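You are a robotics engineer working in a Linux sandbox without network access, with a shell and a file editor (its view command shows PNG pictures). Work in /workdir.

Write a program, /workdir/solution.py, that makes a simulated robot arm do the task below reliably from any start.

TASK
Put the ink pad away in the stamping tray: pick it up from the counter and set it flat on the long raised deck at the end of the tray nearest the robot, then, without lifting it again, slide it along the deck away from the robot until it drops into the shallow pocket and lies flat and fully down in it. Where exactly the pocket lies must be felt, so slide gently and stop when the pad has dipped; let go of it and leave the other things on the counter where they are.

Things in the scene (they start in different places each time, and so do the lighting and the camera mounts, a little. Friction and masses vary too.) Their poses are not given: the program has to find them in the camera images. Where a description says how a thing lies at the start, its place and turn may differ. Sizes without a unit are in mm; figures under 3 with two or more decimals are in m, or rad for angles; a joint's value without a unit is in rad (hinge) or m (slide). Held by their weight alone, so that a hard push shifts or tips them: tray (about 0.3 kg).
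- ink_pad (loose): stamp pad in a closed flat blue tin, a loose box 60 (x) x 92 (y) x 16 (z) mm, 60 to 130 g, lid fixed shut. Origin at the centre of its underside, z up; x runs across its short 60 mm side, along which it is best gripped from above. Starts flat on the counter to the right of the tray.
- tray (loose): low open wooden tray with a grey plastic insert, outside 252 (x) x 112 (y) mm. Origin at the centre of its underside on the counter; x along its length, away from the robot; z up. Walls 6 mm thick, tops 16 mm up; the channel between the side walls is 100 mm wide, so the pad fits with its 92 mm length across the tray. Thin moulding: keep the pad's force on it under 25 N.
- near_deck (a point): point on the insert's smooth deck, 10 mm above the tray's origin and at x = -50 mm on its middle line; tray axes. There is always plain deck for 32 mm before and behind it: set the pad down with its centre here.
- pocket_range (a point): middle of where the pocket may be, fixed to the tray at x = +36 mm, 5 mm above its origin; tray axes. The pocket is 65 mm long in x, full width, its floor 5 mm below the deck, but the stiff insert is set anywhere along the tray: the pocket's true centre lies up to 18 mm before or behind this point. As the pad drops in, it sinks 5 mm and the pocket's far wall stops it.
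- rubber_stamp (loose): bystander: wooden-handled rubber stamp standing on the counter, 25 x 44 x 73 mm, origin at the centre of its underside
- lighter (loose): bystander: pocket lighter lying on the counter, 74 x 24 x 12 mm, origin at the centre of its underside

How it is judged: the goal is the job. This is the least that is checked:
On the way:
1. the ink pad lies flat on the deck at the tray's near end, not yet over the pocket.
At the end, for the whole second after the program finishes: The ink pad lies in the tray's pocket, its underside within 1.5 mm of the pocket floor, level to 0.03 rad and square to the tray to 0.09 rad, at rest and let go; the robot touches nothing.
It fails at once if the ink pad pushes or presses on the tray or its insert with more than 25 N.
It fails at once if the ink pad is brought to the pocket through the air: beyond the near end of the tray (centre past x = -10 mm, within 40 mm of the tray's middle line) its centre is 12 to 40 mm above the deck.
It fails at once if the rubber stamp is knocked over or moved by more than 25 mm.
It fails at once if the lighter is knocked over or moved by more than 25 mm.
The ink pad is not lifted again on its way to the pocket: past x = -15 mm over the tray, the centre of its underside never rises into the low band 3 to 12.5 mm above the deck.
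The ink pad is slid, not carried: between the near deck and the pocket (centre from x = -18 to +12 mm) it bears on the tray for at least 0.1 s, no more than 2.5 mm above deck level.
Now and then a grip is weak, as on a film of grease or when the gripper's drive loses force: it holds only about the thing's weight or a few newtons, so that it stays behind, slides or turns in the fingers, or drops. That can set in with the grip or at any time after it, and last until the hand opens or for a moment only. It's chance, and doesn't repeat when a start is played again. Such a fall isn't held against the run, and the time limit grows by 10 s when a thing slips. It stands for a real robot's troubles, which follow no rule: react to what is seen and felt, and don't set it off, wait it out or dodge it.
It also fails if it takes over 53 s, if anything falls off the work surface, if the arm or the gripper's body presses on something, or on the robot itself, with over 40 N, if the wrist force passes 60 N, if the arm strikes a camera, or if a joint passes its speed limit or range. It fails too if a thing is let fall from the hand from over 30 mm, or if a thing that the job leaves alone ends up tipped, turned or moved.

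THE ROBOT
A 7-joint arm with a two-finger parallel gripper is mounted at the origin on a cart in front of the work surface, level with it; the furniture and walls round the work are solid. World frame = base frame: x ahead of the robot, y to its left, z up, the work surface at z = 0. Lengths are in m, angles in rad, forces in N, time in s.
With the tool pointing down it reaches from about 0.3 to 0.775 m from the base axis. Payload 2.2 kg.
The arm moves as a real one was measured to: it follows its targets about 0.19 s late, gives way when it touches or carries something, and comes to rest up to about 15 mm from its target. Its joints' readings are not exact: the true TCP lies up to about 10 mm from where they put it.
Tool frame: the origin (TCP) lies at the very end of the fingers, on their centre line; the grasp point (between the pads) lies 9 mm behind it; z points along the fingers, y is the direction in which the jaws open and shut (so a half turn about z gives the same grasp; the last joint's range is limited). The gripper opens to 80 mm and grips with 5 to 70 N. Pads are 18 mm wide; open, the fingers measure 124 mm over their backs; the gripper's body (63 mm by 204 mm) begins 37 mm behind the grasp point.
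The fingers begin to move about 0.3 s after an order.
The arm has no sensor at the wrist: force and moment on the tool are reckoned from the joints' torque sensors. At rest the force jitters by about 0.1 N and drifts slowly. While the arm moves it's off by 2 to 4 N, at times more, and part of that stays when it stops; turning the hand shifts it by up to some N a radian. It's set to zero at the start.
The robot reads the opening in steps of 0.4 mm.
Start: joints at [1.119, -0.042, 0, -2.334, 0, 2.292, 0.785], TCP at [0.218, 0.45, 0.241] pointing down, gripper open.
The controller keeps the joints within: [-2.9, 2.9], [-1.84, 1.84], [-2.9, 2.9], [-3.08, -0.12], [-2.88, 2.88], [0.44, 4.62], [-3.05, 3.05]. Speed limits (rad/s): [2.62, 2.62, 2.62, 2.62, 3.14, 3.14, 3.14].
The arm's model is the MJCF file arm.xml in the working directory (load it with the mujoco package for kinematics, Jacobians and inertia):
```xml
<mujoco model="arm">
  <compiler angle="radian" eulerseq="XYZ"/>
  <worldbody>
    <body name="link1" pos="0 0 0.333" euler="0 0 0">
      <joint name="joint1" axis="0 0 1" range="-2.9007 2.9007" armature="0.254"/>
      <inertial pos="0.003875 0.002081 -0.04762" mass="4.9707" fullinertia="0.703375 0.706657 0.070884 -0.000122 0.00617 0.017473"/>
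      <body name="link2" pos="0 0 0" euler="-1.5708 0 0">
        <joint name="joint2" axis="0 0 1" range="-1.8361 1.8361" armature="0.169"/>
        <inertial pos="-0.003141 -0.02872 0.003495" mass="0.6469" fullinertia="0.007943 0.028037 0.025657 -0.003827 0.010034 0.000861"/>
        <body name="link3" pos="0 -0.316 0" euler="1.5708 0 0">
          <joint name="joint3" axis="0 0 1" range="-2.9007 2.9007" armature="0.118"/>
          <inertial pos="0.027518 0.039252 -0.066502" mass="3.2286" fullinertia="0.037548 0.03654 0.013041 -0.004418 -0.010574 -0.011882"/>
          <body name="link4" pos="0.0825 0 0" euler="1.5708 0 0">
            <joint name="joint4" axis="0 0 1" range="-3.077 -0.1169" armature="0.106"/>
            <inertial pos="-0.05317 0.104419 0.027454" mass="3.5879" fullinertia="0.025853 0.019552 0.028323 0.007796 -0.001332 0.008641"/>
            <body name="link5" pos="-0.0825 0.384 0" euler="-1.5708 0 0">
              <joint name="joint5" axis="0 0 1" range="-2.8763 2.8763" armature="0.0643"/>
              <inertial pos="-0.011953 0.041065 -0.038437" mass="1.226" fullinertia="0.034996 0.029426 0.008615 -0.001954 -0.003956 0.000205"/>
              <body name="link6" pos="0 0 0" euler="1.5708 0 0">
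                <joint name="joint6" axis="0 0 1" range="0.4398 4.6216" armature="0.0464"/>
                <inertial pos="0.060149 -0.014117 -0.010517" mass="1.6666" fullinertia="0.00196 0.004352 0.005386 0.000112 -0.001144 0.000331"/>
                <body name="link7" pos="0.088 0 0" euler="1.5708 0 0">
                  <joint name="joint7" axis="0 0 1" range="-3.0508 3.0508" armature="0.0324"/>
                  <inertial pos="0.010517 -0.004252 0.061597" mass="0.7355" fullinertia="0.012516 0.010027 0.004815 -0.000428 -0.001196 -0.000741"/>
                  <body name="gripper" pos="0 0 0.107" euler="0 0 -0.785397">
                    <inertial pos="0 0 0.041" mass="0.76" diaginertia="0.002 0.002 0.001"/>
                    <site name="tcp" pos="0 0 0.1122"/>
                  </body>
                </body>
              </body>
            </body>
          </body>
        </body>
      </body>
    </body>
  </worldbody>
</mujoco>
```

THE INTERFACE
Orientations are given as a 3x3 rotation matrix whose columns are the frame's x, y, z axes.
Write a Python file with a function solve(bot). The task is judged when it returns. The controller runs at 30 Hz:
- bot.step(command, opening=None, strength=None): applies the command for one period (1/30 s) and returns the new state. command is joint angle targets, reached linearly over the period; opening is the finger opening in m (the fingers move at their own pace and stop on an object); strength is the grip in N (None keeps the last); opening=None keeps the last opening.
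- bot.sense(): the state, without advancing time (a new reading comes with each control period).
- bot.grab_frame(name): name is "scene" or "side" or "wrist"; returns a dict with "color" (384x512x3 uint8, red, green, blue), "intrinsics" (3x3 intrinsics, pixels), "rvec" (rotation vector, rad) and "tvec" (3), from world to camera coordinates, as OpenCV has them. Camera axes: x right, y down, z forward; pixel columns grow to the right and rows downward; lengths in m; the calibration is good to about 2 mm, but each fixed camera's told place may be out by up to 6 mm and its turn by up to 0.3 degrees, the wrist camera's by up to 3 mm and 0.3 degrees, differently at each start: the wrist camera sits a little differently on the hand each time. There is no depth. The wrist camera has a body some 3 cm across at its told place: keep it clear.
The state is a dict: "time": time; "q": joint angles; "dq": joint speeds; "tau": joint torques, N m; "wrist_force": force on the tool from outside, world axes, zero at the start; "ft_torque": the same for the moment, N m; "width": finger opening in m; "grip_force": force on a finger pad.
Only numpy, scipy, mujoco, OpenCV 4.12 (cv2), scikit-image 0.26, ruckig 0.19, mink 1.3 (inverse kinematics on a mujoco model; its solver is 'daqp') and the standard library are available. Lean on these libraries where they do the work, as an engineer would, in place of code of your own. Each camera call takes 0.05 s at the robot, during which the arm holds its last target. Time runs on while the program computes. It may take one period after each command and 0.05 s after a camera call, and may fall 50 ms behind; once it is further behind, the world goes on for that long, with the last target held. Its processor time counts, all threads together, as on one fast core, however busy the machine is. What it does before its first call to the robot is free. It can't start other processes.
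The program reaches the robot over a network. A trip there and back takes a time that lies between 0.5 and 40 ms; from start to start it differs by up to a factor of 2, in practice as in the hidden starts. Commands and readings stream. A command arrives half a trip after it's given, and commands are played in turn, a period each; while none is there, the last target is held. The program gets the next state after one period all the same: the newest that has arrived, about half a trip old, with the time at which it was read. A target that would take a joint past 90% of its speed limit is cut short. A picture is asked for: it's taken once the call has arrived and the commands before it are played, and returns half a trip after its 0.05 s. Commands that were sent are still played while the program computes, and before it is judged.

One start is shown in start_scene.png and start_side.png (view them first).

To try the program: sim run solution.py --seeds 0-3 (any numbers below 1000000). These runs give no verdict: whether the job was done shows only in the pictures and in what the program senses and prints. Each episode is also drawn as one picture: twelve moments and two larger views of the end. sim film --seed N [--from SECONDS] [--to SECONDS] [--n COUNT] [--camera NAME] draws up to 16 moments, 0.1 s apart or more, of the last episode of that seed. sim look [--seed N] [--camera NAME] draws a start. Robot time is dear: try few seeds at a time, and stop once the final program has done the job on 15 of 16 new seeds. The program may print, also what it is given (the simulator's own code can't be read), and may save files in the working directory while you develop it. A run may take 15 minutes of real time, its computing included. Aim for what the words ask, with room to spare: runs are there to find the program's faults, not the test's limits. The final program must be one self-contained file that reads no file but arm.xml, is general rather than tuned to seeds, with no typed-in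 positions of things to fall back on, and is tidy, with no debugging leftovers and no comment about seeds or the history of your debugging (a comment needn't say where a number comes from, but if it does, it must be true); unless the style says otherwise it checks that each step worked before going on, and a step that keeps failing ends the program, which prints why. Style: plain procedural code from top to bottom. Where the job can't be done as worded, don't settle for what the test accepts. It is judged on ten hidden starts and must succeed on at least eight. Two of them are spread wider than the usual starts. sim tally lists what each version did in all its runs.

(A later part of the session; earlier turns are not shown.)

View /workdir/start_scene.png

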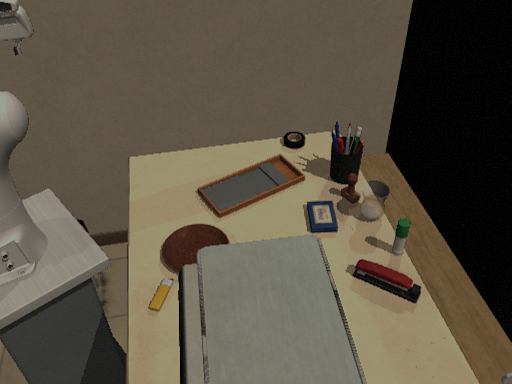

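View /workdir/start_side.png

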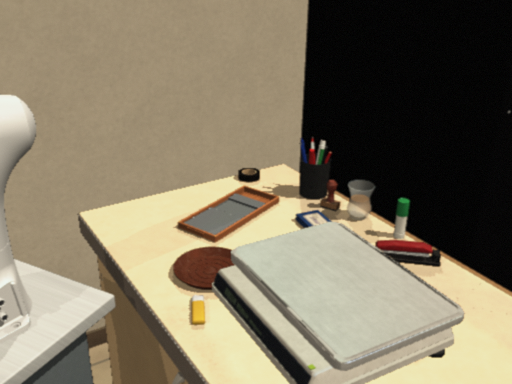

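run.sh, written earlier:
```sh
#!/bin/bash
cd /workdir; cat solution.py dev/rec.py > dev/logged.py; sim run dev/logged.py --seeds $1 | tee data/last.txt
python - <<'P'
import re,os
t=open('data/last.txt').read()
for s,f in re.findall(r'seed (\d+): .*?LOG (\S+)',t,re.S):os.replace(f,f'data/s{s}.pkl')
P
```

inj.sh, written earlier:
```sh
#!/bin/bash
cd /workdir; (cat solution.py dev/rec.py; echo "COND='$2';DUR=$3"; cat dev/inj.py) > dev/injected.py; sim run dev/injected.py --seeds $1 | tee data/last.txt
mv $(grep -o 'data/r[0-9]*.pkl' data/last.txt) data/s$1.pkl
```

```bash
cd /workdir && cat -n solution.py | sed -n 1,450p
```

```bash
cd /workdir && cat -n solution.py | sed -n 450,900p
```

```bash
cd /workdir && ls dev data; cat dev/run.sh dev/inj.sh dev/a23.py dev/show.py dev/maps.py dev/a19.py; sim tally
```

```text
     1	"""Put the ink pad away: pick it up, set it on the tray's deck and slide it into the pocket.
     2	
     3	The job runs in rounds. A round starts from where the pad is seen to lie and ends with the hand
     4	open and a fresh look, so a pad that slipped or fell is simply taken up again from where it is.
     5	
     6	Lengths are in m, angles in rad, forces in N. Poses are 4x4 matrices in the frame of the joint
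     7	readings. The pad's y axis is always taken to point to the wrist camera's side of the hand.
     8	"""
     9	from itertools import product
    10	from types import SimpleNamespace
    11	
    12	import cv2
    13	import mink
    14	import mujoco
    15	import numpy as np
    16	import ruckig
    17	from scipy.optimize import least_squares
    18	from scipy.spatial.transform import Rotation
    19	
    20	# The things: half length in x, half length in y, height.
    21	PAD = np.array([0.030, 0.046, 0.016])
    22	TRAY = np.array([0.126, 0.056, 0.016])
    23	PAD_WEIGHT = 1.0                    # roughly
    24	LABEL = np.array([0.020, 0.0305])   # this and the next line are measured in pictures
    25	LID_ROUNDING, BASE_INSET, WALL_ROUNDING = 0.0005, 0.0008, 0.003
    26	CHANNEL = 0.050                     # half width between the tray's side walls
    27	DECK_Z, POCKET_Z = 0.010, 0.005
    28	SET_DOWN_X = -0.050
    29	POCKET_X = (0.0155, 0.0565)         # tray x between which the pad's centre may drop in
    30	
    31	# The job.
    32	ROUNDS = 6
    33	OPEN, GRIP_FORCE = 0.078, 40.0
    34	TIP_HEIGHT = 0.0075                 # fingertips above the pad's underside: more than the dip
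    35	CARRY_Z = 0.030                     # the pad's underside while it is carried
    36	HOVER_Z = 0.036                     # fingertips above the pad's underside for a close look
    37	TRAVEL_Z = 0.160                    # fingertips this high, the hand clears everything
    38	PRESS = 2.0                         # on the deck: light, so that the pad lands softly
    39	FEEL_SPEED = 0.009                  # where the pocket may be
    40	LEVEL = 0.05                        # a pad that tilts less counts as lying flat
    41	HAND_MARGIN = 0.010                 # between the gripper's body and tall things
    42	CELL = 0.004                        # of the obstacle maps
    43	HAND_ON_PAD = np.array([[0, 1, 0, 0], [1, 0, 0, 0], [0, 0, -1, 0], [0, 0, 0, 1.0]])
    44	
    45	# The arm. Springs, dampers, friction and delay are chosen to match a logged motion.
    46	DT = 1 / 30
    47	MODEL = mujoco.MjModel.from_xml_path("arm.xml")
    48	DATA = mujoco.MjData(MODEL)
    49	JOINT_SPRING = np.diag([40.0, 30, 50, 25, 35, 25, 10])
    50	JOINT_DAMPER = np.diag([4.0, 6, 5, 5, 3, 2, 1])
    51	FLANGE_SPRING = np.diag([400.0] * 3 + [15.0] * 3)
    52	FLANGE_DAMPER = np.diag([37.0] * 3 + [2.0] * 3)
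    53	FRICTION = np.array([0.85, 1.15, 0.75, 0.75, 0.8, 0.76, 0.33])
    54	DELAY = 4                           # control periods
    55	DOWN = np.diag([1.0, -1.0, -1.0])
    56	
    57	
    58	class StepFailed(Exception):
    59	    """A step of the job did not work out. The text says why."""
    60	
    61	
    62	# ---------------------------------------------------------------- poses
    63	
    64	def pose(xyz, yaw=0.0):
    65	    T = np.eye(4)
    66	    T[:3, :3] = cv2.Rodrigues(np.array([0.0, 0.0, yaw]))[0]
    67	    T[:3, 3] = xyz
    68	    return T
    69	
    70	
    71	def apply(T, points):
    72	    return points @ T[:3, :3].T + T[:3, 3]
    73	
    74	
    75	def relative(frame, T):
    76	    return np.linalg.inv(frame) @ T
    77	
    78	
    79	def yaw_of(T):
    80	    return np.arctan2(T[1, 0], T[0, 0])
    81	
    82	
    83	def tilt_of(T):
    84	    return np.arccos(min(1.0, abs(T[2, 2])))
    85	
    86	
    87	def levelled(T, doubt):
    88	    """T without its tilt, if that is too small to tell from measuring error."""
    89	    return pose(T[:3, 3], yaw_of(T)) if tilt_of(T) < doubt else T
    90	
    91	
    92	def facing(pad, direction):
    93	    """The pad looks the same after a half turn: the pose whose y axis is nearer to direction."""
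    94	    return pad if pad[:3, 1] @ direction >= 0 else pad @ pose([0, 0, 0], np.pi)
    95	
    96	
    97	def raised(T, height):
    98	    return pose([0, 0, height]) @ T
    99	
   100	
   101	def at_height(T, z):
   102	    return raised(T, z - T[2, 3])
   103	
   104	
   105	def corners(size):
   106	    return np.array([[x, y, z] for z in (0, size[2])
   107	                     for x in (-size[0], size[0]) for y in (-size[1], size[1])])
   108	
   109	
   110	# ---------------------------------------------------------------- moving the arm
   111	
   112	def kinematics(q):
   113	    """The TCP's pose, the TCP's Jacobian and the flange's Jacobian."""
   114	    DATA.qpos[:] = q
   115	    mujoco.mj_kinematics(MODEL, DATA)
   116	    mujoco.mj_comPos(MODEL, DATA)
   117	    site = DATA.site("tcp")
   118	    T = pose(site.xpos)
   119	    T[:3, :3] = site.xmat.reshape(3, 3)
   120	    at_tcp, at_flange = np.zeros((2, 6, 7))
   121	    mujoco.mj_jacSite(MODEL, DATA, at_tcp[:3], at_tcp[3:], site.id)
   122	    mujoco.mj_jacBody(MODEL, DATA, at_flange[:3], at_flange[3:], MODEL.body("gripper").id)
   123	    return T, at_tcp, at_flange
   124	
   125	
   126	def to_ref(T):
   127	    """A tool pose as (x, y, z, yaw, pitch, roll), the yaw centred on the last joint's range."""
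   128	    yaw, pitch, roll = Rotation.from_matrix(T[:3, :3] @ DOWN).as_euler("ZYX")
   129	    middle = np.arctan2(T[1, 3], T[0, 3]) + np.pi / 4
   130	    return np.r_[T[:3, 3], middle + (yaw - middle + np.pi) % (2 * np.pi) - np.pi, pitch, roll]
   131	
   132	
   133	def to_pose(ref):
   134	    T = pose(ref[:3])
   135	    T[:3, :3] = Rotation.from_euler("ZYX", ref[3:]).as_matrix() @ DOWN
   136	    return T
   137	
   138	
   139	def wrist_angle(T):
   140	    """About where the last joint stands when the tool has the pose T."""
   141	    return np.arctan2(T[1, 3], T[0, 3]) + np.pi / 4 - to_ref(T)[3]
   142	
   143	
   144	def connect(bot):
   145	    """Everything that the motion functions keep from one control period to the next."""
   146	    state = bot.sense()
   147	    tcp = kinematics(state["q"])[0]
   148	    elbow_up = mink.PostureTask(MODEL, [0, 0, 0.1, 0, 0, 0, 0])
   149	    elbow_up.set_target(np.zeros(7))
   150	    return SimpleNamespace(
   151	        bot=bot, state=state, tcp=tcp, ref=to_ref(tcp), opening=OPEN,
   152	        ik=mink.Configuration(MODEL, state["q"]), limits=[mink.ConfigurationLimit(MODEL)],
   153	        tasks=[mink.FrameTask("tcp", "site", 1.0, 1.0), elbow_up],
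   154	        plan=[np.array(state["q"])] * (DELAY + 1), bias=np.zeros(7),
   155	        press=0.0, force=np.zeros(3), unloaded=0.0, camera_shift=None)
   156	
   157	
   158	def tick(arm, ref):
   159	    """One control period towards ref. While arm.press is set, the tool bears down with that force
   160	    and is free to sink below ref.
   161	
   162	    The arm is a soft spring with dry friction in its joints, so the target is set off from the
   163	    planned angles by what the spring needs to overcome inertia, damping, friction and load."""
   164	    arm.ref = ref
   165	    arm.tasks[0].set_target(mink.SE3.from_matrix(to_pose(ref)))
   166	    for _ in range(2):
   167	        rate = mink.solve_ik(arm.ik, arm.tasks, DT, "daqp", 1e-6, limits=arm.limits)
   168	        arm.ik.integrate_inplace(rate, DT)
   169	    q = arm.ik.q
   170	    speed = (q - arm.plan[-1]) / DT
   171	    acceleration = (q - 2 * arm.plan[-1] + arm.plan[-2]) / DT ** 2
   172	    arm.plan = arm.plan[1:] + [q]
   173	    error = arm.plan[0] - arm.state["q"]
   174	
   175	    _, at_tcp, at_flange = kinematics(arm.state["q"])
   176	    spring = JOINT_SPRING + at_flange.T @ FLANGE_SPRING @ at_flange
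   177	    damper = JOINT_DAMPER + at_flange.T @ FLANGE_DAMPER @ at_flange
   178	    inertial = np.zeros(7)
   179	    mujoco.mj_crb(MODEL, DATA)
   180	    mujoco.mj_mulM(MODEL, DATA, inertial, acceleration)
   181	    if arm.press:
   182	        vertical = np.linalg.pinv(at_tcp)[:, 2] * max(at_tcp[2] @ error, -0.001)
   183	        q, error = q - vertical, error - vertical
   184	    arm.bias += 2 * DT * spring @ np.clip(error, -0.01, 0.01)
   185	    torque = (0.8 * FRICTION * np.clip(speed / 0.01 + error / 0.0015, -1, 1)
   186	              + inertial + 0.9 * damper @ speed + arm.bias - at_tcp[2] * arm.press)
   187	    target = q + np.linalg.solve(spring, torque) + 0.6 * np.clip(error, -0.03, 0.03)
   188	
   189	    arm.state = arm.bot.step(target, opening=arm.opening, strength=GRIP_FORCE)
   190	    arm.tcp = kinematics(arm.state["q"])[0]
   191	    arm.force += 0.4 * (arm.state["wrist_force"] - arm.force)
   192	
   193	
   194	def hold(arm, seconds):
   195	    for _ in range(round(seconds / DT)):
   196	        tick(arm, arm.ref)
   197	
   198	
   199	def settle(arm, within=0.001):
   200	    """Wait, for a second at most, until the tool rests at its target."""
   201	    for i in range(30):
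   202	        tick(arm, arm.ref)
   203	        there = np.linalg.norm(arm.tcp[:3, 3] - arm.ref[:3]) < within
   204	        if i >= DELAY and there and np.abs(arm.state["dq"]).max() < 0.015:
   205	            return
   206	
   207	
   208	def stay_here(arm):
   209	    """Make the place where the tool is its target."""
   210	    arm.press = 0.0
   211	    ref = np.r_[arm.tcp[:3, 3], arm.ref[3:]]
   212	    arm.tasks[0].set_target(mink.SE3.from_matrix(to_pose(ref)))
   213	    rate = mink.solve_ik(arm.ik, arm.tasks, DT, "daqp", 1e-6, limits=arm.limits)
   214	    arm.ik.integrate_inplace(rate, DT)
   215	    arm.ref, arm.plan = ref, [arm.ik.q] * (DELAY + 1)
   216	
   217	
   218	def path(arm, T, speed, acceleration=0.7):
   219	    """A smooth straight path to the tool pose T, one ref a period."""
   220	    order = ruckig.InputParameter(6)
   221	    order.current_position, order.target_position = list(arm.ref), list(to_ref(T))
   222	    order.synchronization = ruckig.Synchronization.Phase
   223	    order.max_velocity = [speed] * 3 + [1.5, 0.8, 0.8]
   224	    order.max_acceleration = [acceleration] * 3 + [4.0, 2.0, 2.0]
   225	    order.max_jerk = [4 * a for a in order.max_acceleration]
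   226	    motion = ruckig.Trajectory(6)
   227	    ruckig.Ruckig(6).calculate(order, motion)
   228	    return [np.array(motion.at_time(min(t, motion.duration))[0])
   229	            for t in np.arange(DT, motion.duration + DT, DT)]
   230	
   231	
   232	def move(arm, T, speed=0.45, acceleration=0.7, stop_if=None):
   233	    """Move the tool to T. False if stop_if() came true on the way."""
   234	    for ref in path(arm, T, speed, acceleration):
   235	        tick(arm, ref)
   236	        if stop_if and stop_if():
   237	            stay_here(arm)
   238	            return False
   239	    return True
   240	
   241	
   242	def lower(arm, T, speed):
   243	    """Move down to T. False if the hand met something on the way."""
   244	    free = arm.force[2]
   245	    return move(arm, T, speed, 0.4, stop_if=lambda: arm.force[2] - free > 7.0)
   246	
   247	
   248	def touch_down(arm, T):
   249	    """Move slowly down towards T. True if something was felt, and the tool stopped on it."""
   250	    heights, forces = [], []
   251	    for ref in path(arm, T, 0.016):
   252	        tick(arm, ref)
   253	        heights.append(arm.tcp[2, 3])
   254	        forces.append(arm.force[2])
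   255	        arm.unloaded = np.median(forces[:12])
   256	        stalled = len(heights) > 14 and heights[-4] - heights[-1] < 0.0005
   257	        if forces[-1] - arm.unloaded > (2.5 if stalled else 7.0):
   258	            stay_here(arm)
   259	            return True
   260	    return False
   261	
   262	
   263	def set_fingers(arm, opening):
   264	    """Open or close the hand and wait until the fingers have stopped."""
   265	    arm.opening = opening
   266	    widths = []
   267	    for _ in range(60):
   268	        tick(arm, arm.ref)
   269	        widths.append(arm.state["width"])
   270	        if len(widths) > 15 and abs(widths[-1] - widths[-4]) < 0.0005:
   271	            return
   272	
   273	
   274	# ---------------------------------------------------------------- seeing
   275	
   276	def look(arm, camera="wrist"):
   277	    """Take a picture. Its hues are log ratios of colours, which shadows hardly change."""
   278	    frame = arm.bot.grab_frame(camera)
   279	    arm.state = arm.bot.sense()
   280	    arm.tcp = kinematics(arm.state["q"])[0]
   281	    T = pose(np.ravel(frame["tvec"]))
   282	    T[:3, :3] = cv2.Rodrigues(np.asarray(frame["rvec"], float))[0]
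   283	    if camera == "wrist" and arm.camera_shift:
   284	        T = T @ pose(arm.tcp[:3, 2] * arm.camera_shift)
   285	    rgb = frame["color"].astype(np.float32)
   286	    red, green, blue = cv2.split(np.log(rgb + 6))
   287	    return SimpleNamespace(K=np.asarray(frame["intrinsics"]), T=T, eye=np.linalg.inv(T)[:3, 3],
   288	                           rgb=rgb, hue={"wood": (red + green) / 2 - blue, "blue": blue - red})
   289	
   290	
   291	def project(view, points):
   292	    pixels = apply(view.T, points) @ view.K.T
   293	    return pixels[..., :2] / pixels[..., 2:]
   294	
   295	
   296	def sample(image, pixels):
   297	    """The image's values at a 2-D array of pixels; NaN outside it."""
   298	    return cv2.remap(image, pixels.astype(np.float32), None, cv2.INTER_LINEAR,
   299	                     borderValue=(np.nan,) * 4)
   300	
   301	
   302	def silhouette(view, T, size, margin):
   303	    """The mask of the pixels that a box covers."""
   304	    outline = project(view, apply(T, corners(size + [margin, margin, 0]))).astype(np.int32)
   305	    mask = np.zeros(view.rgb.shape[:2], np.uint8)
   306	    return cv2.fillConvexPoly(mask, cv2.convexHull(outline), 1) > 0
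   307	
   308	
   309	def grid(centre, reach, height):
   310	    """A level square of points, CELL apart."""
   311	    steps = np.arange(-round(reach / CELL), round(reach / CELL) + 1) * CELL
   312	    x, y = np.meshgrid(centre[0] + steps, centre[1] + steps)
   313	    return np.dstack([x, y, np.full_like(x, height)])
   314	
   315	
   316	def search(view, hue, outer, inner, points):
   317	    """The rough pose of a rectangular frame of a hue on a grid of points, or None."""
   318	    top = sample(view.hue[hue], project(view, points))
   319	    top[np.isnan(top)] = np.nanmedian(top)
   320	    offsets = grid((0, 0), np.hypot(*outer[:2]) + 0.012, 0)
   321	    middle = len(offsets) // 2
   322	    best, found = 0.3, None
   323	    for yaw in np.arange(-np.pi / 2, np.pi / 2, np.pi / 45):
   324	        local = np.abs(apply(pose([0, 0, 0], -yaw), offsets))[..., :2]
   325	        frame = ((local < outer[:2]).all(2) & (local > inner).any(2)).astype(np.float32)
   326	        match = cv2.matchTemplate(top, cv2.GaussianBlur(frame, (3, 3), 0), cv2.TM_CCOEFF_NORMED)
   327	        _, score, _, (column, row) = cv2.minMaxLoc(match)
   328	        if score > best:
   329	            best, found = score, pose([*points[row + middle, column + middle, :2], 0], yaw)
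   330	    return found
   331	
   332	
   333	def edge(axis, at, z, span, count, hue_outside=False):
   334	    """Points on a level edge across an axis, and the direction in which the hue falls there."""
   335	    points, normals = np.zeros((2, count, 3))
   336	    points[:, axis], points[:, 1 - axis], points[:, 2] = at, np.linspace(*span, count), z
   337	    normals[:, axis] = np.sign(-at if hue_outside else at)
   338	    return points, normals
   339	
   340	
   341	def outline(size, rounding, inset, eye, counts):
   342	    """A box's outline seen from eye: its foot where a side shows, else its rounded upper edge."""
   343	    edges = []
   344	    for axis, side in product((0, 1), (-1, 1)):
   345	        middle, top = size[axis] - rounding, size[2] - rounding
   346	        slant = np.arctan2(middle - side * eye[axis], eye[2] - top)
   347	        at, z = middle + rounding * np.cos(slant), top + rounding * np.sin(slant)
   348	        if size[axis] - inset > at + z * np.tan(slant):
   349	            at, z = size[axis] - inset, 0
   350	        span = np.array([-1, 1]) * (size[1 - axis] - 0.004)
   351	        edges.append(edge(axis, side * at, z, span, counts[axis]))
   352	    return edges
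   353	
   354	
   355	def pad_edges(eye):
   356	    """The pad's outline and the ends of its label."""
   357	    label = [edge(1, side * LABEL[1], PAD[2], (-0.018, 0.018), 24, hue_outside=True)
   358	             for side in (-1, 1)]
   359	    return outline(PAD, LID_ROUNDING, BASE_INSET, eye, (40, 16)) + label
   360	
   361	
   362	def tray_edges(eye):
   363	    """The tray's outline and the lines between its side walls and the insert."""
   364	    edges = outline(TRAY, WALL_ROUNDING, 0.0, eye, (24, 50))
   365	    for side in (-1, 1):
   366	        if side * eye[1] > CHANNEL + WALL_ROUNDING:
   367	            z, span, count = TRAY[2] - WALL_ROUNDING, (-0.08, 0.08), 40
   368	        else:
   369	            z, span, count = DECK_Z, (-0.08, -0.018), 16
   370	        edges.append(edge(1, side * CHANNEL, z, span, count, hue_outside=True))
   371	    return edges
   372	
   373	
   374	def match_edges(view, hue, T, edges, reach):
   375	    """Look across each expected edge, within reach, for the place where the hue falls.
   376	
   377	    For each point in the picture: the point, the axis its edge crosses, the pixel found, the
   378	    direction across the edge and whether there is a clear fall at all."""
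   379	    points, normals = map(np.vstack, zip(*edges(apply(np.linalg.inv(T), view.eye))))
   380	    pixels = project(view, apply(T, points))
   381	    outward = project(view, apply(T, points + 0.001 * normals)) - pixels
   382	    along = project(view, apply(T, points + 0.001 * np.cross(normals, [0, 0, 1]))) - pixels
   383	    per_mm = np.linalg.norm(along, axis=1)
   384	    across = along[:, ::-1] * [1, -1]
   385	    across *= (np.sign((across * outward).sum(1)) / per_mm)[:, None]
   386	
   387	    span = max(3, int(reach * 1000 * np.median(per_mm)))
   388	    offsets = np.arange(-span, span + 1)
   389	    line = pixels[:, None] + np.arange(-span - 3, span + 4)[:, None] * across[:, None]
   390	    hues, colours = sample(view.hue[hue], line), sample(view.rgb, line)
   391	    fall = np.nan_to_num(hues[:, 1:-5] - hues[:, 5:-1])
   392	
   393	    # Of several falls, a near one wins, and one that starts from the thing's own hue.
   394	    weak, strong = np.percentile(np.r_[0.0, hues[~np.isnan(hues)]], [10, 90])
   395	    own = hues[:, 1:-5] > weak + 0.6 * (strong - weak)
   396	    score = np.minimum(fall, 0.4 * (strong - weak)) + 0.1 * fall
   397	    best = np.argmax(score * np.where(own, 1.0, 0.4) * (1 - 0.3 * np.abs(offsets) / span), 1)
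   398	
   399	    # The colour's own gradient puts the edge to a fraction of a pixel.
   400	    rows = np.arange(len(points))
   401	    slope = ((colours[:, 2:] - colours[:, :-2]) ** 2).sum(2) * (hues[:, :-2] > hues[:, 2:])
   402	    weights = np.nan_to_num(slope)[rows[:, None], best[:, None] + np.arange(5)] + 1e-6
   403	    offset = offsets[best] + weights @ np.arange(-2, 3) / weights.sum(1)
   404	    found = (points, np.abs(normals).argmax(1), pixels + offset[:, None] * across, across,
   405	             fall[rows, best] > 0.08)
   406	    return [values[~np.isnan(hues[:, span + 3])] for values in found]
   407	
   408	
   409	def fit(view, hue, start, edges, leeway, reaches, share):
   410	    """Refine a pose on its edges. None unless a share of them agrees, across x and across y.
   411	
   412	    leeway is how freely it may shift along and turn about its own three axes."""
   413	    def moved(x):
   414	        step = pose(x[:3] * leeway[:3])
   415	        step[:3, :3] = cv2.Rodrigues(x[3:] * leeway[3:])[0]
   416	        return start @ step
   417	
   418	    def misses(x):
   419	        return ((project(view, apply(moved(x), points)) - pixels) * across).sum(1)
   420	
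   421	    x = np.zeros(6)
   422	    for reach in reaches:
   423	        points, axes, pixels, across, clear = match_edges(view, hue, moved(x), edges, reach)
   424	        if clear.sum() < 30:
   425	            return None
   426	        x = least_squares(lambda x: np.r_[misses(x)[clear], x], x, loss="cauchy",
   427	                          f_scale=400 * reach, max_nfev=12, ftol=1e-3).x
   428	    agree = clear & (np.abs(misses(x)) < 2.0)
   429	    supported = all(agree[axes == a].sum() >= share * (axes == a).sum() - 4 for a in (0, 1))
   430	    plausible = tilt_of(moved(x)) < 0.5 and np.linalg.norm((moved(x) - start)[:3, 3]) < 0.035
   431	    return moved(x) if supported and plausible else None
   432	
   433	
   434	def search_tray(view, centre, reach):
   435	    return search(view, "wood", (0.128, 0.059), (0.105, 0.047), grid(centre, reach, DECK_Z))
   436	
   437	
   438	def fit_tray(view, tray, pad=None):
   439	    """The tray's pose, at its known height if the pad hides a part of it."""
   440	    if pad is not None:
   441	        view.hue["wood"][silhouette(view, pad, PAD, 0.0)] = np.nan
   442	    leeway = [0.01, 0.01, 0.01 if pad is None else 1e-6, 1e-6, 1e-6, 0.05]
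   443	    return fit(view, "wood", tray, tray_edges, leeway, (0.016, 0.008, 0.003, 0.0015), 0.4)
   444	
   445	
   446	def fit_pad(view, pad):
   447	    """The pad's pose. From afar its tilt is hard to see, so a level pad is tried first."""
   448	    afar = view.eye[2] - pad[2, 3] > 0.3
   449	    for lean in (1e-6, 0.05) if afar else (0.05,):
   450	        leeway = [0.01, 0.01, 0.01, lean, lean, 0.1]
```

```text
   450	        leeway = [0.01, 0.01, 0.01, lean, lean, 0.1]
   451	        seen = fit(view, "blue", pad, pad_edges, leeway, (0.012, 0.006, 0.003, 0.0015), 0.75)
   452	        if seen is not None:
   453	            return seen
   454	    return None
   455	
   456	
   457	def find_pad(view, centre, reach):
   458	    """The pad's pose, if it lies within reach of centre and its whole label is in the picture."""
   459	    rough = search(view, "blue", PAD, LABEL, grid(centre, reach, PAD[2] + 0.003))
   460	    pad = None if rough is None else fit_pad(view, rough)
   461	    if pad is None:
   462	        return None
   463	    label = project(view, apply(pad, corners([*LABEL, PAD[2]])[4:]))
   464	    return None if np.isnan(sample(view.hue["blue"], label[None])).any() else pad
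   465	
   466	
   467	# ---------------------------------------------------------------- keeping clear of other things
   468	
   469	def disc(diameter):
   470	    return cv2.getStructuringElement(cv2.MORPH_ELLIPSE, (2 * round(diameter / 2) + 1,) * 2)
   471	
   472	
   473	def tidy(mask):
   474	    """A mask without specks and small holes."""
   475	    mask = cv2.morphologyEx(mask.astype(np.uint8), cv2.MORPH_OPEN, np.ones((3, 3)))
   476	    return cv2.morphologyEx(mask, cv2.MORPH_CLOSE, disc(8))
   477	
   478	
   479	def clutter(view, tray, pad, points):
   480	    """Layers over a grid on the counter, NaN where unseen: solid things, flat things, glass."""
   481	    red, green, blue = cv2.split(np.log(cv2.blur(view.rgb, (3, 3)) + 6))
   482	    tone = np.dstack([blue - green, red - green, green])
   483	    beside = [apply(T, edge(1, side * (size[1] + 0.02), 0, (-size[0], size[0]), 20)[0])
   484	              for T, size in ((tray, TRAY), (pad, PAD)) for side in (-1, 1)]
   485	    counter = np.nanmedian(sample(tone, project(view, np.array(beside))), (0, 1))
   486	    grey, brown, light = cv2.split(tone - counter)
   487	    others = ~(silhouette(view, tray, TRAY, 0.008) | silhouette(view, pad, PAD, 0.005))
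   488	
   489	    # The counter's own range, lit and shaded, tells what is too brown or too dark for it.
   490	    like_counter = (np.abs(grey) < 0.13) & (np.abs(brown) < 0.33) & (light > -1.0) & others
   491	    like_counter = cv2.erode(like_counter.astype(np.uint8), disc(6)) > 0
   492	    browner = brown - np.percentile(brown[like_counter], 96)
   493	    darker = np.percentile(light[like_counter], 3) - light
   494	    solid = tidy(((grey > 0.16) | (browner > 0.08) | (darker > 0.25)) & others)
   495	
   496	    # Glass is only a little greyer than its surroundings.
   497	    surroundings = cv2.medianBlur(np.clip(128 + 400 * grey, 0, 255).astype(np.uint8), 101)
   498	    glass = tidy((grey - (surroundings - 128.0) / 400 > 0.07) & others & (solid == 0))
   499	
   500	    # The wide brown coaster and the bright red lighter lie well below the gripper's body.
   501	    per_metre = view.K[0, 0] / (view.eye[2] - pad[2, 3])
   502	    flat = cv2.dilate(cv2.erode(tidy(browner > 0.15), disc(0.06 * per_metre)),
   503	                      disc(0.076 * per_metre))
   504	    vivid = tidy((browner > 0.55) & (brown + light > -0.45))
   505	    for contour in cv2.findContours(vivid, cv2.RETR_EXTERNAL, cv2.CHAIN_APPROX_SIMPLE)[0]:
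   506	        centre, sides, angle = cv2.minAreaRect(contour)
   507	        if 0.04 < max(sides) / per_metre < 0.075 and 0.014 < min(sides) / per_metre < 0.03:
   508	            grown = [side + per_metre * (0.05 if side == max(sides) else 0.014) for side in sides]
   509	            cv2.fillConvexPoly(flat, cv2.boxPoints((centre, grown, angle)).astype(np.int32), 1)
   510	    return sample(np.dstack([solid, flat, glass]).astype(np.float32), project(view, points))
   511	
   512	
   513	def obstacle_maps(high, near, tray, pad):
   514	    """Distances to anything on the counter, and to the things that reach the gripper's body.
   515	
   516	    Things lean away from the camera in a picture, so their sides towards it lie in true place."""
   517	    points = grid(pad[:2, 3], 0.45, pad[2, 3] + 0.008)
   518	    from_high, from_near = (clutter(view, tray, pad, points) for view in (high, near))
   519	    solid, flat, _ = cv2.split(np.nan_to_num(np.where(np.isnan(from_near), from_high, from_near)))
   520	    glass = tidy((from_high[..., 2] > 0.5) & (from_near[..., 2] > 0.5))
   521	    glass = cv2.dilate(glass, disc(0.024 / CELL)) > 0  # its rim is wider than its foot
   522	    on_tray = (np.abs(apply(np.linalg.inv(tray), points))[..., :2] < TRAY[:2]).all(2)
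   523	    low, tall = [cv2.distanceTransform((~taken).astype(np.uint8), cv2.DIST_L2, 5) * CELL
   524	                 for taken in ((solid > 0.3) | glass | on_tray, (solid - flat > 0.3) | glass)]
   525	    return SimpleNamespace(origin=points[0, 0, :2], low=low, tall=tall)
   526	
   527	
   528	def room(maps, distances, T, x_range, y_range):
   529	    """How far a rectangle, given in the frame T, is from the nearest obstacle of a map."""
   530	    x, y = np.meshgrid(np.linspace(*x_range, 21), np.linspace(*y_range, 11))
   531	    points = apply(T, np.dstack([x, y, 0 * x]))
   532	    return np.nan_to_num(sample(distances, (points[..., :2] - maps.origin) / CELL)).min()
   533	
   534	
   535	def hand_room(maps, at):
   536	    """Room for the gripper's body and the camera, with the hand down over the pad frame at."""
   537	    if abs(wrist_angle(at @ HAND_ON_PAD)) > 2.7:
   538	        return -1.0
   539	    return min(room(maps, maps.tall, at, (-0.102, 0.102), (-0.032, 0.032)),
   540	               room(maps, maps.tall, at, (-0.035, 0.0), (0.032, 0.090)))
   541	
   542	
   543	def choose_grip(maps, pad, tray, margin, offsets=(0.0, 0.008, -0.008, 0.016, -0.016)):
   544	    """A grip with room to spare, as (pad pose, offset along the pad), or None.
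   545	
   546	    Grips near the pad's middle come first, and those with less of a turn to the tray."""
   547	    def cost(grip):
   548	        turn = wrist_angle(grip[0] @ HAND_ON_PAD) - wrist_angle(tray @ HAND_ON_PAD)
   549	        return abs(turn) + 150 * abs(grip[1])
   550	
   551	    on_counter = pad[2, 3] < tray[2, 3] + 0.008 and tilt_of(pad) < 0.12
   552	    for turned, offset in sorted(product((pad, pad @ pose([0, 0, 0], np.pi)), offsets), key=cost):
   553	        at = turned @ pose([0, offset, 0])
   554	        fingers = room(maps, maps.low, at, (-0.052, 0.052), (-0.01, 0.01))
   555	        if hand_room(maps, at) >= margin and (fingers >= CELL or not on_counter):
   556	            return turned, offset
   557	    return None
   558	
   559	
   560	def choose_drag(maps, pad, tray, margin):
   561	    """The shortest drag after which the pad can be gripped: (hand frame, shift), or None."""
   562	    hands = [pose(pad[:3, 3], yaw_of(tray) + turn) for turn in np.arange(-12, 12) * np.pi / 12]
   563	    hands = [hand for hand in hands if hand_room(maps, hand) >= margin]
   564	    for length, angle in product((0.03, 0.045, 0.06, 0.08, 0.11), np.arange(16) * np.pi / 8):
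   565	        way = [pose([part * length * np.cos(angle), part * length * np.sin(angle), 0])
   566	               for part in (1.0, 0.67, 0.33)]
   567	        if any(room(maps, maps.low, shift @ pad, (-PAD[0], PAD[0]), (-PAD[1], PAD[1])) < margin
   568	               for shift in way):
   569	            continue
   570	        grip = choose_grip(maps, way[0] @ pad, tray, margin + 0.005, offsets=[0.0])
   571	        if grip:
   572	            for hand in sorted(hands, key=lambda T: -T[:3, 1] @ grip[0][:3, 1]):
   573	                if all(hand_room(maps, shift @ hand) >= margin for shift in way):
   574	                    return hand, way[0]
   575	    return None
   576	
   577	
   578	def plan_pick(maps, pad, tray):
   579	    """(grip, None) if there is room to grip the pad, else (None, drag); with a margin if it can."""
   580	    for margin in (HAND_MARGIN, CELL):
   581	        grip = choose_grip(maps, pad, tray, margin)
   582	        drag = None if grip or tilt_of(pad) > 0.12 else choose_drag(maps, pad, tray, margin)
   583	        if grip or drag:
   584	            return grip, drag
   585	    raise StepFailed("there is no room to take hold of the pad")
   586	
   587	
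   588	# ---------------------------------------------------------------- the steps of the job
   589	
   590	def say(arm, text):
   591	    print(f"{arm.state['time']:5.1f} s  {text}")
   592	
   593	
   594	def survey(arm, scene):
   595	    """Find the tray and the pad from high up, then map the pad's surroundings from nearer."""
   596	    tray_seen = scene.maps is not None
   597	    for side in (-0.075, -0.25, 0.1):
   598	        move(arm, scene.tray @ pose([0.05, side, 0.38]) @ HAND_ON_PAD)
   599	        settle(arm, 0.01)
   600	        high = look(arm)
   601	        rough = search_tray(high, scene.tray[:2, 3], 0.22)
   602	        tray = None if rough is None else fit_tray(high, rough)
   603	        if tray is not None:
   604	            scene.tray, tray_seen = tray, True
   605	        pad = find_pad(high, scene.tray[:2, 3], 0.48)
   606	        if tray_seen and pad is not None:
   607	            break
   608	    else:
   609	        raise StepFailed(f"the wrist camera cannot find the {'ink pad' if tray_seen else 'tray'}")
   610	
   611	    move(arm, pose(pad[:3, 3], yaw_of(scene.tray)) @ pose([0.02, 0.01, 0.24]) @ HAND_ON_PAD)
   612	    settle(arm, 0.01)
   613	    near = look(arm)
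   614	    nearer = fit_pad(near, pad)
   615	    scene.pad = pad if nearer is None else nearer
   616	    scene.maps = obstacle_maps(high, near, scene.tray, scene.pad)
   617	
   618	
   619	def update_tray(scene, view, pad):
   620	    """Measure the tray in a picture that also shows the pad. False if it is not recognised.
   621	
   622	    Taken from one picture, the two poses share the camera's errors, which so cancel."""
   623	    tray = fit_tray(view, scene.tray, pad)
   624	    if tray is not None:
   625	        scene.tray = tray
   626	    return tray is not None
   627	
   628	
   629	def reach_over(arm, T):
   630	    """Bring the hand down to the tool pose T, turning and travelling only above everything."""
   631	    goal = to_ref(T)
   632	    if np.linalg.norm(goal[:2] - arm.ref[:2]) > 0.03 or abs(goal[3] - arm.ref[3]) > 0.2:
   633	        if arm.ref[2] < TRAVEL_Z - 0.01:
   634	            move(arm, at_height(to_pose(arm.ref), TRAVEL_Z))
   635	        move(arm, at_height(T, TRAVEL_Z))
   636	    if not lower(arm, T, 0.15):
   637	        raise StepFailed("the hand met something on its way down")
   638	    settle(arm, 0.003)
   639	
   640	
   641	def drag_clear(arm, hand, shift):
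   642	    """Draw the pad away from its neighbours with the fingertips on its lid."""
   643	    arm.opening = 0.02
   644	    on_lid = raised(hand @ HAND_ON_PAD, PAD[2])
   645	    reach_over(arm, raised(on_lid, 0.014))
   646	    if not touch_down(arm, raised(on_lid, -0.014)):
   647	        raise StepFailed("the lid was not felt")
   648	    arm.press = 8.0
   649	    hold(arm, 0.2)
   650	    move(arm, shift @ to_pose(arm.ref), 0.05, 0.2)
   651	    hold(arm, 0.3)
   652	    stay_here(arm)
   653	    move(arm, raised(to_pose(arm.ref), 0.02))
   654	
   655	
   656	def between_fingers(arm):
   657	    return abs(arm.state["width"] - 2 * PAD[0]) < 0.004
   658	
   659	
   660	def see_held(arm, held):
   661	    """Measure the pad's pose in the tool frame anew. Returns it and the picture."""
   662	    view = look(arm)
   663	    pad = fit_pad(view, arm.tcp @ held) if between_fingers(arm) else None
   664	    if pad is None:
   665	        raise StepFailed("the pad is not in the fingers as it should be")
   666	    return relative(arm.tcp, pad), view
   667	
   668	
   669	def grip_pad(arm, scene, pad, offset):
   670	    """Grip the pad where it lies, offset along its length. Returns its pose in the tool frame."""
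   671	    def tool(height):
   672	        return levelled(pad, 0.07) @ pose([0, offset, height]) @ HAND_ON_PAD
   673	
   674	    reach_over(arm, tool(HOVER_Z))
   675	    pad = fit_pad(look(arm), pad)
   676	    if pad is None:
   677	        raise StepFailed("the pad is not seen under the hand")
   678	    move(arm, tool(PAD[2] + 0.007), 0.08)
   679	    settle(arm, 0.002)
   680	    if arm.camera_shift is None:
   681	        # Touching the counter beside the pad shows how far the camera's heights are out.
   682	        touched = touch_down(arm, tool(-0.012))
   683	        pad = fit_pad(look(arm), pad)
   684	        if not touched or pad is None or abs(relative(pad, arm.tcp)[2, 3]) > 0.007:
   685	            raise StepFailed("the counter was not felt beside the pad")
   686	        arm.camera_shift = relative(pad, arm.tcp)[2, 3]
   687	        pad, scene.tray = raised(pad, arm.camera_shift), raised(scene.tray, arm.camera_shift)
   688	        move(arm, tool(TIP_HEIGHT), 0.05)
   689	    elif not lower(arm, tool(TIP_HEIGHT), 0.04):
   690	        raise StepFailed("the fingers met something beside the pad")
   691	    settle(arm, 0.0006)
   692	    arm.unloaded = arm.force[2] - PAD_WEIGHT
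   693	    set_fingers(arm, 0.04)
   694	    return see_held(arm, relative(arm.tcp, pad))[0]
   695	
   696	
   697	def carrying(held, pad):
   698	    """The tool pose that gives the held pad the pose pad."""
   699	    return pad @ np.linalg.inv(levelled(HAND_ON_PAD @ held, 0.03)) @ HAND_ON_PAD
   700	
   701	
   702	def carry(arm, held, *way):
   703	    """Carry the pad along a way of tool poses, then check the hold. Returns it and the picture."""
   704	    for T in way:
   705	        if not move(arm, T, 0.25, 0.5, stop_if=lambda: not between_fingers(arm)):
   706	            raise StepFailed("the pad slipped out of the fingers")
   707	    settle(arm, 0.003)
   708	    held, view = see_held(arm, held)
   709	    if tilt_of(held) > 0.2:
   710	        raise StepFailed("the pad has turned in the fingers")
   711	    return held, view
   712	
   713	
   714	def carry_to_deck(arm, scene, held):
   715	    """Carry the pad low, beside the tray and then across its near end, and set it on the deck."""
   716	    def on_tray(y, z):
   717	        return scene.tray @ pose([SET_DOWN_X, y, z])
   718	
   719	    x, y, z = relative(scene.tray, arm.tcp @ held)[:3, 3]
   720	    held, _ = carry(arm, held, raised(to_pose(arm.ref), CARRY_Z - z))
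   721	
   722	    if abs(y) > TRAY[1] or x > -0.025:
   723	        # The hand keeps its heading until it is at a place with room to turn.
   724	        for distance in (0.107, 0.080, 0.055):
   725	            beside = on_tray(np.sign(y) * distance, CARRY_Z)
   726	            if room(scene.maps, scene.maps.tall, beside, (0, 0), (0, 0)) > 0.107 + HAND_MARGIN:
   727	                break
   728	        shift = pose([*(beside - arm.tcp @ held)[:2, 3], 0])
   729	        held, view = carry(arm, held, shift @ to_pose(arm.ref), carrying(held, beside))
   730	        update_tray(scene, view, arm.tcp @ held)
   731	
   732	    held, view = carry(arm, held, carrying(held, on_tray(0, CARRY_Z)))
   733	    if not update_tray(scene, view, arm.tcp @ held):
   734	        raise StepFailed("the tray is not seen under the pad")
   735	    move(arm, carrying(held, on_tray(0, TRAY[2] + 0.008)), 0.05)
   736	    settle(arm, 0.001)
   737	    if not touch_down(arm, carrying(held, on_tray(0, DECK_Z - 0.014))):
   738	        raise StepFailed("the deck was not felt")
   739	    return held
   740	
   741	
   742	def slide(arm, T, speed):
   743	    """Slide the tool towards T, bearing lightly on the deck. True if it dipped, and stopped."""
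   744	    T = at_height(T, arm.ref[2])
   745	    ahead = (T[:3, 3] - arm.ref[:3]) / np.linalg.norm(T[:3, 3] - arm.ref[:3])
   746	    at_rest, highest = ahead @ arm.force, arm.tcp[2, 3]
   747	    for ref in path(arm, T, speed, 0.1) + [to_ref(T)] * 2 * DELAY:
   748	        arm.press += DT * (PRESS - (arm.force[2] - arm.unloaded))
   749	        arm.press = np.clip(arm.press, PRESS - 0.3, PRESS + 3)
   750	        tick(arm, ref)
   751	        highest = max(highest, arm.tcp[2, 3])
   752	        if highest - arm.tcp[2, 3] > (DECK_Z - POCKET_Z) / 2:
   753	            stay_here(arm)
   754	            arm.press = PRESS
   755	            hold(arm, 0.5)
   756	            return True
   757	        if at_rest - ahead @ arm.force > 10.0:
   758	            raise StepFailed("the pad was stopped without a dip")
   759	    return False
   760	
   761	
   762	def slide_to_pocket(arm, scene, held):
   763	    """Slide the held pad along the deck until it dips: briskly at first, then feeling its way."""
   764	    lies = relative(scene.tray, arm.tcp @ held)
   765	    x, nose_up = lies[0, 3], lies[2, 0] > LEVEL
   766	    stretches = [(POCKET_X[1] + 0.004, FEEL_SPEED)]
   767	    if x < -0.005:
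   768	        stretches.insert(0, (POCKET_X[0] - 0.008, 0.025))
   769	    elif x > POCKET_X[1] or (x > POCKET_X[0] and nose_up):
   770	        stretches = [(POCKET_X[0] - 0.004, FEEL_SPEED)]  # it is past the pocket already
   771	
   772	    arm.press = PRESS
   773	    if tilt_of(lies) > 0.03 or abs(yaw_of(lies)) > 0.02:
   774	        square = carrying(held, scene.tray @ pose([x, 0, DECK_Z]))
   775	        move(arm, at_height(square, arm.ref[2]), 0.02, 0.1)
   776	    hold(arm, 0.4)
   777	
   778	    for goal, speed in stretches:
   779	        held, view = see_held(arm, held)
   780	        lowest_tip = apply(np.linalg.inv(held), corners([0.009, 0.035, 0.0]))[:, 2].min()
   781	        if not 0.0045 < lowest_tip < 0.012:
   782	            raise StepFailed("the pad has slid in the fingers")
   783	        update_tray(scene, view, arm.tcp @ held)
   784	        lies = relative(scene.tray, arm.tcp @ held)
   785	        if tilt_of(lies) > LEVEL or lies[2, 3] > DECK_Z + 0.0045:
   786	            raise StepFailed("the pad does not lie flat on the deck")
   787	        if lies[0, 3] < POCKET_X[0] - 0.004:
   788	            scene.tray = raised(scene.tray, lies[2, 3] - DECK_Z)  # the deck's height, as felt
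   789	        if slide(arm, carrying(held, scene.tray @ pose([goal, 0, DECK_Z])), speed):
   790	            say(arm, "felt a dip")
   791	            return
   792	    raise StepFailed("no dip was felt")
   793	
   794	
   795	def let_go(arm, scene):
   796	    """Put down what is held and open the hand."""
   797	    stay_here(arm)
   798	    counter = scene.tray[2, 3]
   799	    if between_fingers(arm) and arm.tcp[2, 3] > counter + DECK_Z + PAD[2]:
   800	        touch_down(arm, at_height(to_pose(arm.ref), counter))
   801	    set_fingers(arm, OPEN)
   802	
   803	
   804	def look_again(arm, scene):
   805	    """Rise until the pad is seen, if need be to a new survey."""
   806	    heights = [TRAVEL_Z]
   807	    if (np.abs(relative(scene.tray, arm.tcp)[:2, 3]) < [TRAY[0], 0.025]).all():
   808	        heights.insert(0, scene.tray[2, 3] + DECK_Z + HOVER_Z)
   809	    for height in heights:
   810	        move(arm, at_height(to_pose(arm.ref), height))
   811	        settle(arm, 0.005)
   812	        view = look(arm)
   813	        scene.pad = find_pad(view, arm.tcp[:2, 3], 0.2)
   814	        if scene.pad is not None:
   815	            if np.linalg.norm((scene.pad - scene.tray)[:2, 3]) < 0.1:
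   816	                update_tray(scene, view, scene.pad)
   817	            return
   818	    survey(arm, scene)
   819	
   820	
   821	def in_channel(scene):
   822	    """Whether the pad lies between the tray's walls with its length across the tray."""
   823	    lies = relative(scene.tray, facing(scene.pad, scene.tray[:3, 1]))
   824	    return (abs(lies[0, 3]) < 0.1 and abs(lies[1, 3]) < 0.006 and abs(yaw_of(lies)) < 0.2
   825	            and abs(lies[2, 1]) < LEVEL and lies[2, 3] < DECK_Z + 0.0045)
   826	
   827	
   828	def in_pocket(scene):
   829	    """Whether the pad's leading and trailing edges both lie down at the pocket's floor."""
   830	    edges = apply(relative(scene.tray, scene.pad), np.array([[-PAD[0], 0, 0], [PAD[0], 0, 0]]))
   831	    return (in_channel(scene) and edges[:, 0].mean() > POCKET_X[0] - 0.004
   832	            and edges[:, 2].max() < POCKET_Z + 0.003)
   833	
   834	
   835	def advance(arm, scene):
   836	    """Take the pad from where it lies as far towards the pocket as one hold allows."""
   837	    if in_channel(scene):
   838	        say(arm, "the pad is in the tray but not in the pocket: taking hold of it again")
   839	        held = grip_pad(arm, scene, facing(scene.pad, scene.tray[:3, 1]), 0.0)
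   840	    else:
   841	        grip, drag = plan_pick(scene.maps, scene.pad, scene.tray)
   842	        if drag:
   843	            say(arm, "no room for the hand: drawing the pad clear of its neighbours")
   844	            drag_clear(arm, *drag)
   845	            return
   846	        say(arm, "picking up the pad")
   847	        held = carry_to_deck(arm, scene, grip_pad(arm, scene, *grip))
   848	        say(arm, "the pad is set down")
   849	    slide_to_pocket(arm, scene, held)
   850	
   851	
   852	def solve(bot):
   853	    arm = connect(bot)
   854	    scene = SimpleNamespace(tray=None, pad=None, maps=None)
   855	    try:
   856	        scene.tray = search_tray(look(arm, "scene"), (0.4, 0.0), 0.6)  # all the arm's reach ahead
   857	        if scene.tray is None:
   858	            raise StepFailed("the scene camera cannot find the tray")
   859	        survey(arm, scene)
   860	        for _ in range(ROUNDS):
   861	            try:
   862	                advance(arm, scene)
   863	            except StepFailed as reason:
   864	                say(arm, reason)
   865	            let_go(arm, scene)
   866	            look_again(arm, scene)
   867	            if in_pocket(scene):
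   868	                lies = relative(scene.tray, scene.pad)
   869	                say(arm, f"done: the pad lies in the pocket at x = {1000 * lies[0, 3]:.0f} mm, "
   870	                         f"{1000 * (DECK_Z - lies[2, 3]):.1f} mm below the deck")
   871	                return
   872	        raise StepFailed(f"the pad is still not in the pocket after {ROUNDS} rounds")
   873	    except StepFailed as reason:
   874	        say(arm, f"gave up: {reason}")
```

```text
data:
last.txt
look
o.txt
p0.pkl
p1.pkl
r133889.pkl
r275341.pkl
s0.pkl
s1.pkl
s10.pkl
s11.pkl
s12.pkl
s13.pkl
s2.pkl
s21.pkl
s3.pkl
s38.pkl
s4.pkl
s40.pkl
s49.pkl
s5.pkl
s6.pkl
s7.pkl
s70.pkl
s8.pkl
s9.pkl

dev:
a1.py
a10.py
a11.py
a12.py
a13.py
a14.py
a15.py
a16.py
a17.py
a18.py
a19.py
a2.py
a20.py
a21.py
a22.py
a23.py
a3.py
a4.py
a5.py
a6.py
a7.py
a8.py
a9.py
c1.py
c2.py
c3.py
dip.py
inj.py
inj.sh
injected.py
logged.py
maps.py
mot.py
p0.py
p1.py
p2.py
p2m.py
plot.py
rec.py
rect.py
run.sh
show.py
sur.py
vis.py
#!/bin/bash
cd /workdir; cat solution.py dev/rec.py > dev/logged.py; sim run dev/logged.py --seeds $1 | tee data/last.txt
python - <<'P'
import re,os
t=open('data/last.txt').read()
for s,f in re.findall(r'seed (\d+): .*?LOG (\S+)',t,re.S):os.replace(f,f'data/s{s}.pkl')
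P
#!/bin/bash
cd /workdir; (cat solution.py dev/rec.py; echo "COND='$2';DUR=$3"; cat dev/inj.py) > dev/injected.py; sim run dev/injected.py --seeds $1 | tee data/last.txt
mv $(grep -o 'data/r[0-9]*.pkl' data/last.txt) data/s$1.pkl
import sys;sys.path.insert(0,'dev')
from a10 import *
for sd in sys.argv[1:]:
  print(sd);log,pics=pickle.load(open(f'data/s{sd}.pkl','rb'));V=[view_of(p) for p in pics]
  tray=fit_tray(V[1],search_tray(V[1],search_tray(V[0],(.4,0),.6)[:2,3],.22));print('  survey',sh(tray))
  for v in V[-5:]:
    pad=find_pad(v,v.tcp[:2,3],.2) if v is V[-1] else [x for x in [fit_pad(v,v.tcp@np.linalg.inv(pose([0,y,.0075])@HAND_ON_PAD)) for y in (0,.012,-.012)] if x is not None][0]
    T=fit_tray(v,tray,pad);tray=tray if T is None else T;print('  ',round(v.t,1),sh(T),'pad in tray',sh(relative(tray,facing(pad,tray[:3,1]))),'hand yaw',round((yaw_of(v.tcp)-np.pi/2)*1e3))
import sys,pickle;sys.path.insert(0,'dev');sys.path.insert(0,'.')
from solution import *;from plot import plot
log,pics=pickle.load(open(f'data/s{sys.argv[1]}.pkl','rb'));t0,t1=float(sys.argv[2]),float(sys.argv[3])
log=[l for l in log if t0<l[1]['time']<t1]
t=np.array([l[1]['time'] for l in log]);T=[kinematics(l[1]['q'])[0] for l in log];P=[kinematics(l[2][1])[0] for l in log]
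p=np.array([x[:3,3] for x in T]);e=p-np.array([x[:3,3] for x in P]);re=np.array([cv2.Rodrigues(a[:3,:3]@b[:3,:3].T)[0].ravel() for a,b in zip(T,P)])
plot(t,[('z',np.clip(p[:,2]*1e3,-10,float(sys.argv[4]) if len(sys.argv)>4 else 50)),('err',np.clip(e*1e3,-8,8)),('rot',np.clip(re,-.03,.03)),('F,press',np.c_[[l[1]['wrist_force'] for l in log],[l[2][3] for l in log]]),('width,grip',np.c_[[l[1]['width']*1e3 for l in log],[l[1]['grip_force'] for l in log]]),('xy',(p-p[-1])[:,:2]*1e3)])
ims=[]
for n,f,s in pics:
    im=f['color'][...,::-1].copy();cv2.putText(im,f"{s['time']:.1f}",(5,20),0,.7,(255,255,255),2);ims.append(im)
ims=ims[1:];ims+=[ims[0]*0]*(-len(ims)%4)
cv2.imwrite('w.png',cv2.resize(np.vstack([np.hstack(ims[i:i+4]) for i in range(0,len(ims),4)]),None,fx=.75,fy=.75,interpolation=cv2.INTER_AREA))
import sys;sys.path.insert(0,'dev')
from a10 import *
import time,collections
rows=[];C=collections.Counter();rng=np.random.default_rng(0)
for sd in sys.argv[1:]:
  log,pics=pickle.load(open(f'data/s{sd}.pkl','rb'));V=[view_of(p) for p in pics if p[0]=='wrist'];v0=view_of(pics[0])
  tray=fit_tray(V[0],search_tray(V[0],search_tray(v0,(.4,0),.6)[:2,3],.22));pad=find_pad(V[0],tray[:2,3],.48);pad=fit_pad(V[1],pad)
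  t=time.process_time();m=obstacle_maps(V[0],V[1],tray,pad);g,d=plan_pick(m,pad,tray)
  print(sd,'dz %.1f tilt %.3f'%((pad-tray)[2,3]*1e3,tilt_of(pad)),'grip',g and (round(yaw_of(relative(tray,g[0])),2),g[1]),'drag',d and (round(yaw_of(d[0]),2),d[1][:2,3]*1e3),'room',hand_room(m,facing(pad,tray[:3,1])),round(time.process_time()-t,2))
  for i in range(40):
    P=pose([*(pad[:2,3]+rng.uniform(-.06,.06,2)),tray[2,3]],rng.uniform(-3,3))
    if room(m,m.low,P,(-.03,.03),(-.046,.046))<.015:continue
    try:a,b=plan_pick(m,P,tray);C['grip' if a else 'drag']+=1
    except StepFailed:C['none'+sd]+=1
  n=m.low.shape[0];im=np.nan_to_num(sample(V[0].rgb,project(V[0],np.dstack([*np.meshgrid(*[o+np.arange(n*4)*.001-.0015 for o in m.origin]),np.full((n*4,n*4),tray[2,3]+.008)])))).astype(np.uint8)[...,::-1].copy()
  for k,c in ((m.low,(255,0,0)),(m.tall,(0,0,255))):cv2.drawContours(im,cv2.findContours(cv2.resize((k==0).astype(np.uint8),None,fx=4,fy=4,interpolation=0),cv2.RETR_LIST,cv2.CHAIN_APPROX_NONE)[0],-1,c,2)
  def box(T,a,b,c):cv2.polylines(im,[((apply(T,np.array([[a,b,0],[-a,b,0],[-a,-b,0],[a,-b,0]]))[:,:2]-m.origin)*1000+2).astype(np.int32)],True,c,2)
  box(pad,.102,.032,(0,150,0))
  if d:box(d[1]@pad,.03,.046,(255,0,255));box(d[0],.102,.032,(255,0,255))
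  im=cv2.resize(im[::-1][100:-100,100:-100],(390,390),interpolation=cv2.INTER_AREA);cv2.putText(im,sd,(5,20),0,.7,(255,255,255),2);rows.append(im)
print(C);rows+=[rows[0]*0]*(-len(rows)%4)
cv2.imwrite('m2.png',np.vstack([np.hstack(rows[i:i+4]) for i in range(0,len(rows),4)]))
import sys;sys.path.insert(0,'dev')
from a10 import *
from multiprocessing import Pool
def job(sd):
  rng=np.random.default_rng(0);out=[];N=np.zeros((2,3),int)
  log,pics=pickle.load(open(f'data/s{sd}.pkl','rb'));V=[view_of(p) for p in pics if p[0]=='wrist'];W=[p[2]['width'] for p in pics if p[0]=='wrist']
  tray=fit_tray(V[0],search_tray(V[0],search_tray(view_of(pics[0]),(.4,0),.6)[:2,3],.22));pad=None
  for v,w in zip(V,W):
    if abs(w-.06)<.004:
        c=[fit_pad(v,v.tcp@np.linalg.inv(pose([0,y,.0075])@HAND_ON_PAD)) for y in (0,.012,-.012)];c=[x for x in c if x is not None];T=c[0] if c else None
    elif v.tcp[2,3]>.045:T=find_pad(v,v.tcp[:2,3],.2 if v.tcp[2,3]<.2 else .4)
    else:T=fit_pad(v,pad)
    if T is None:out.append(f'{v.t:.1f}:noref');continue
    pad=T;items=[(0,pad,lambda T:fit_pad(v,T),.005)]
    if np.linalg.norm((pad-tray)[:2,3])<.13 and v.tcp[2,3]<.2 and abs(yaw_of(v.tcp)-yaw_of(tray)-1.57)<.2:
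        U=fit_tray(v,tray,pad)
        if U is None:out.append(f'{v.t:.1f}:notray')
        else:tray=U;items.append((1,tray,lambda T:fit_tray(v,T,pad),.011))
    for k,T,f,a in items:
      bad=[0,0]
      for i in range(6):
        U=f(T@pose([*rng.uniform(-a,a,2),rng.uniform(-.004,.004)*(k==0)],rng.uniform(-.04,.04)))
        if U is None:N[k,1]+=1;bad[0]+=1
        elif np.abs(relative(T,U)[k:3,3]).max()>(.002 if v.tcp[2,3]<.1 else .005):N[k,2]+=1;bad[1]+=1
        else:N[k,0]+=1
      if sum(bad):out.append(f"{v.t:.1f}:{'PT'[k]}{bad}")
  return sd,N,out
R=Pool(4).map(job,sys.argv[1:])
for sd,N,o in R:print(sd,*o)
print(sum(r[1] for r in R))
versions 1-1: 1 runs
version 2, dev/p1.py: 1 runs, on seeds 0; peak wrist force 1 N, highest fall 0 mm, largest shift of a thing to be left alone 0 mm
version 3, dev/p2.py: 6 runs, on seeds 9,12,21,38,40,49; peak wrist force 3 N, highest fall 0 mm, largest shift of a thing to be left alone 0 mm
version 4, dev/logged.py: 1 runs, on seeds 0; peak wrist force 10 N, highest fall 0 mm, largest shift of a thing to be left alone 0 mm
version 5, dev/logged.py: 2 runs, on seeds 12,21; peak wrist force 12 N, highest fall 0 mm, largest shift of a thing to be left alone 0 mm
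version 6, dev/logged.py: 6 runs, on seeds 1-6; peak wrist force 10 N, highest fall 0 mm, largest shift of a thing to be left alone 0 mm
version 7, dev/logged.py: 2 runs, on seeds 4-5; peak wrist force 10 N, highest fall 0 mm, largest shift of a thing to be left alone 0 mm
version 8, dev/injected.py: 1 runs, on seeds 7; peak wrist force 7 N, highest fall 19 mm, largest shift of a thing to be left alone 0 mm
version 9, dev/injected.py: 1 runs, on seeds 8; peak wrist force 5 N, highest fall 0 mm, largest shift of a thing to be left alone 0 mm
version 10, dev/injected.py: 1 runs, on seeds 10; peak wrist force 4 N, highest fall 5 mm, largest shift of a thing to be left alone 0 mm
version 11, dev/injected.py: 1 runs, on seeds 11; peak wrist force 9 N, highest fall 9 mm, largest shift of a thing to be left alone 0 mm
version 12, dev/logged.py: 3 runs, on seeds 9,38,70; peak wrist force 10 N, highest fall 0 mm, largest shift of a thing to be left alone 0 mm
version 13, dev/injected.py: 1 runs, on seeds 13; peak wrist force 5 N, highest fall 3 mm, largest shift of a thing to be left alone 0 mm
The program as it stands hasn't run.
```

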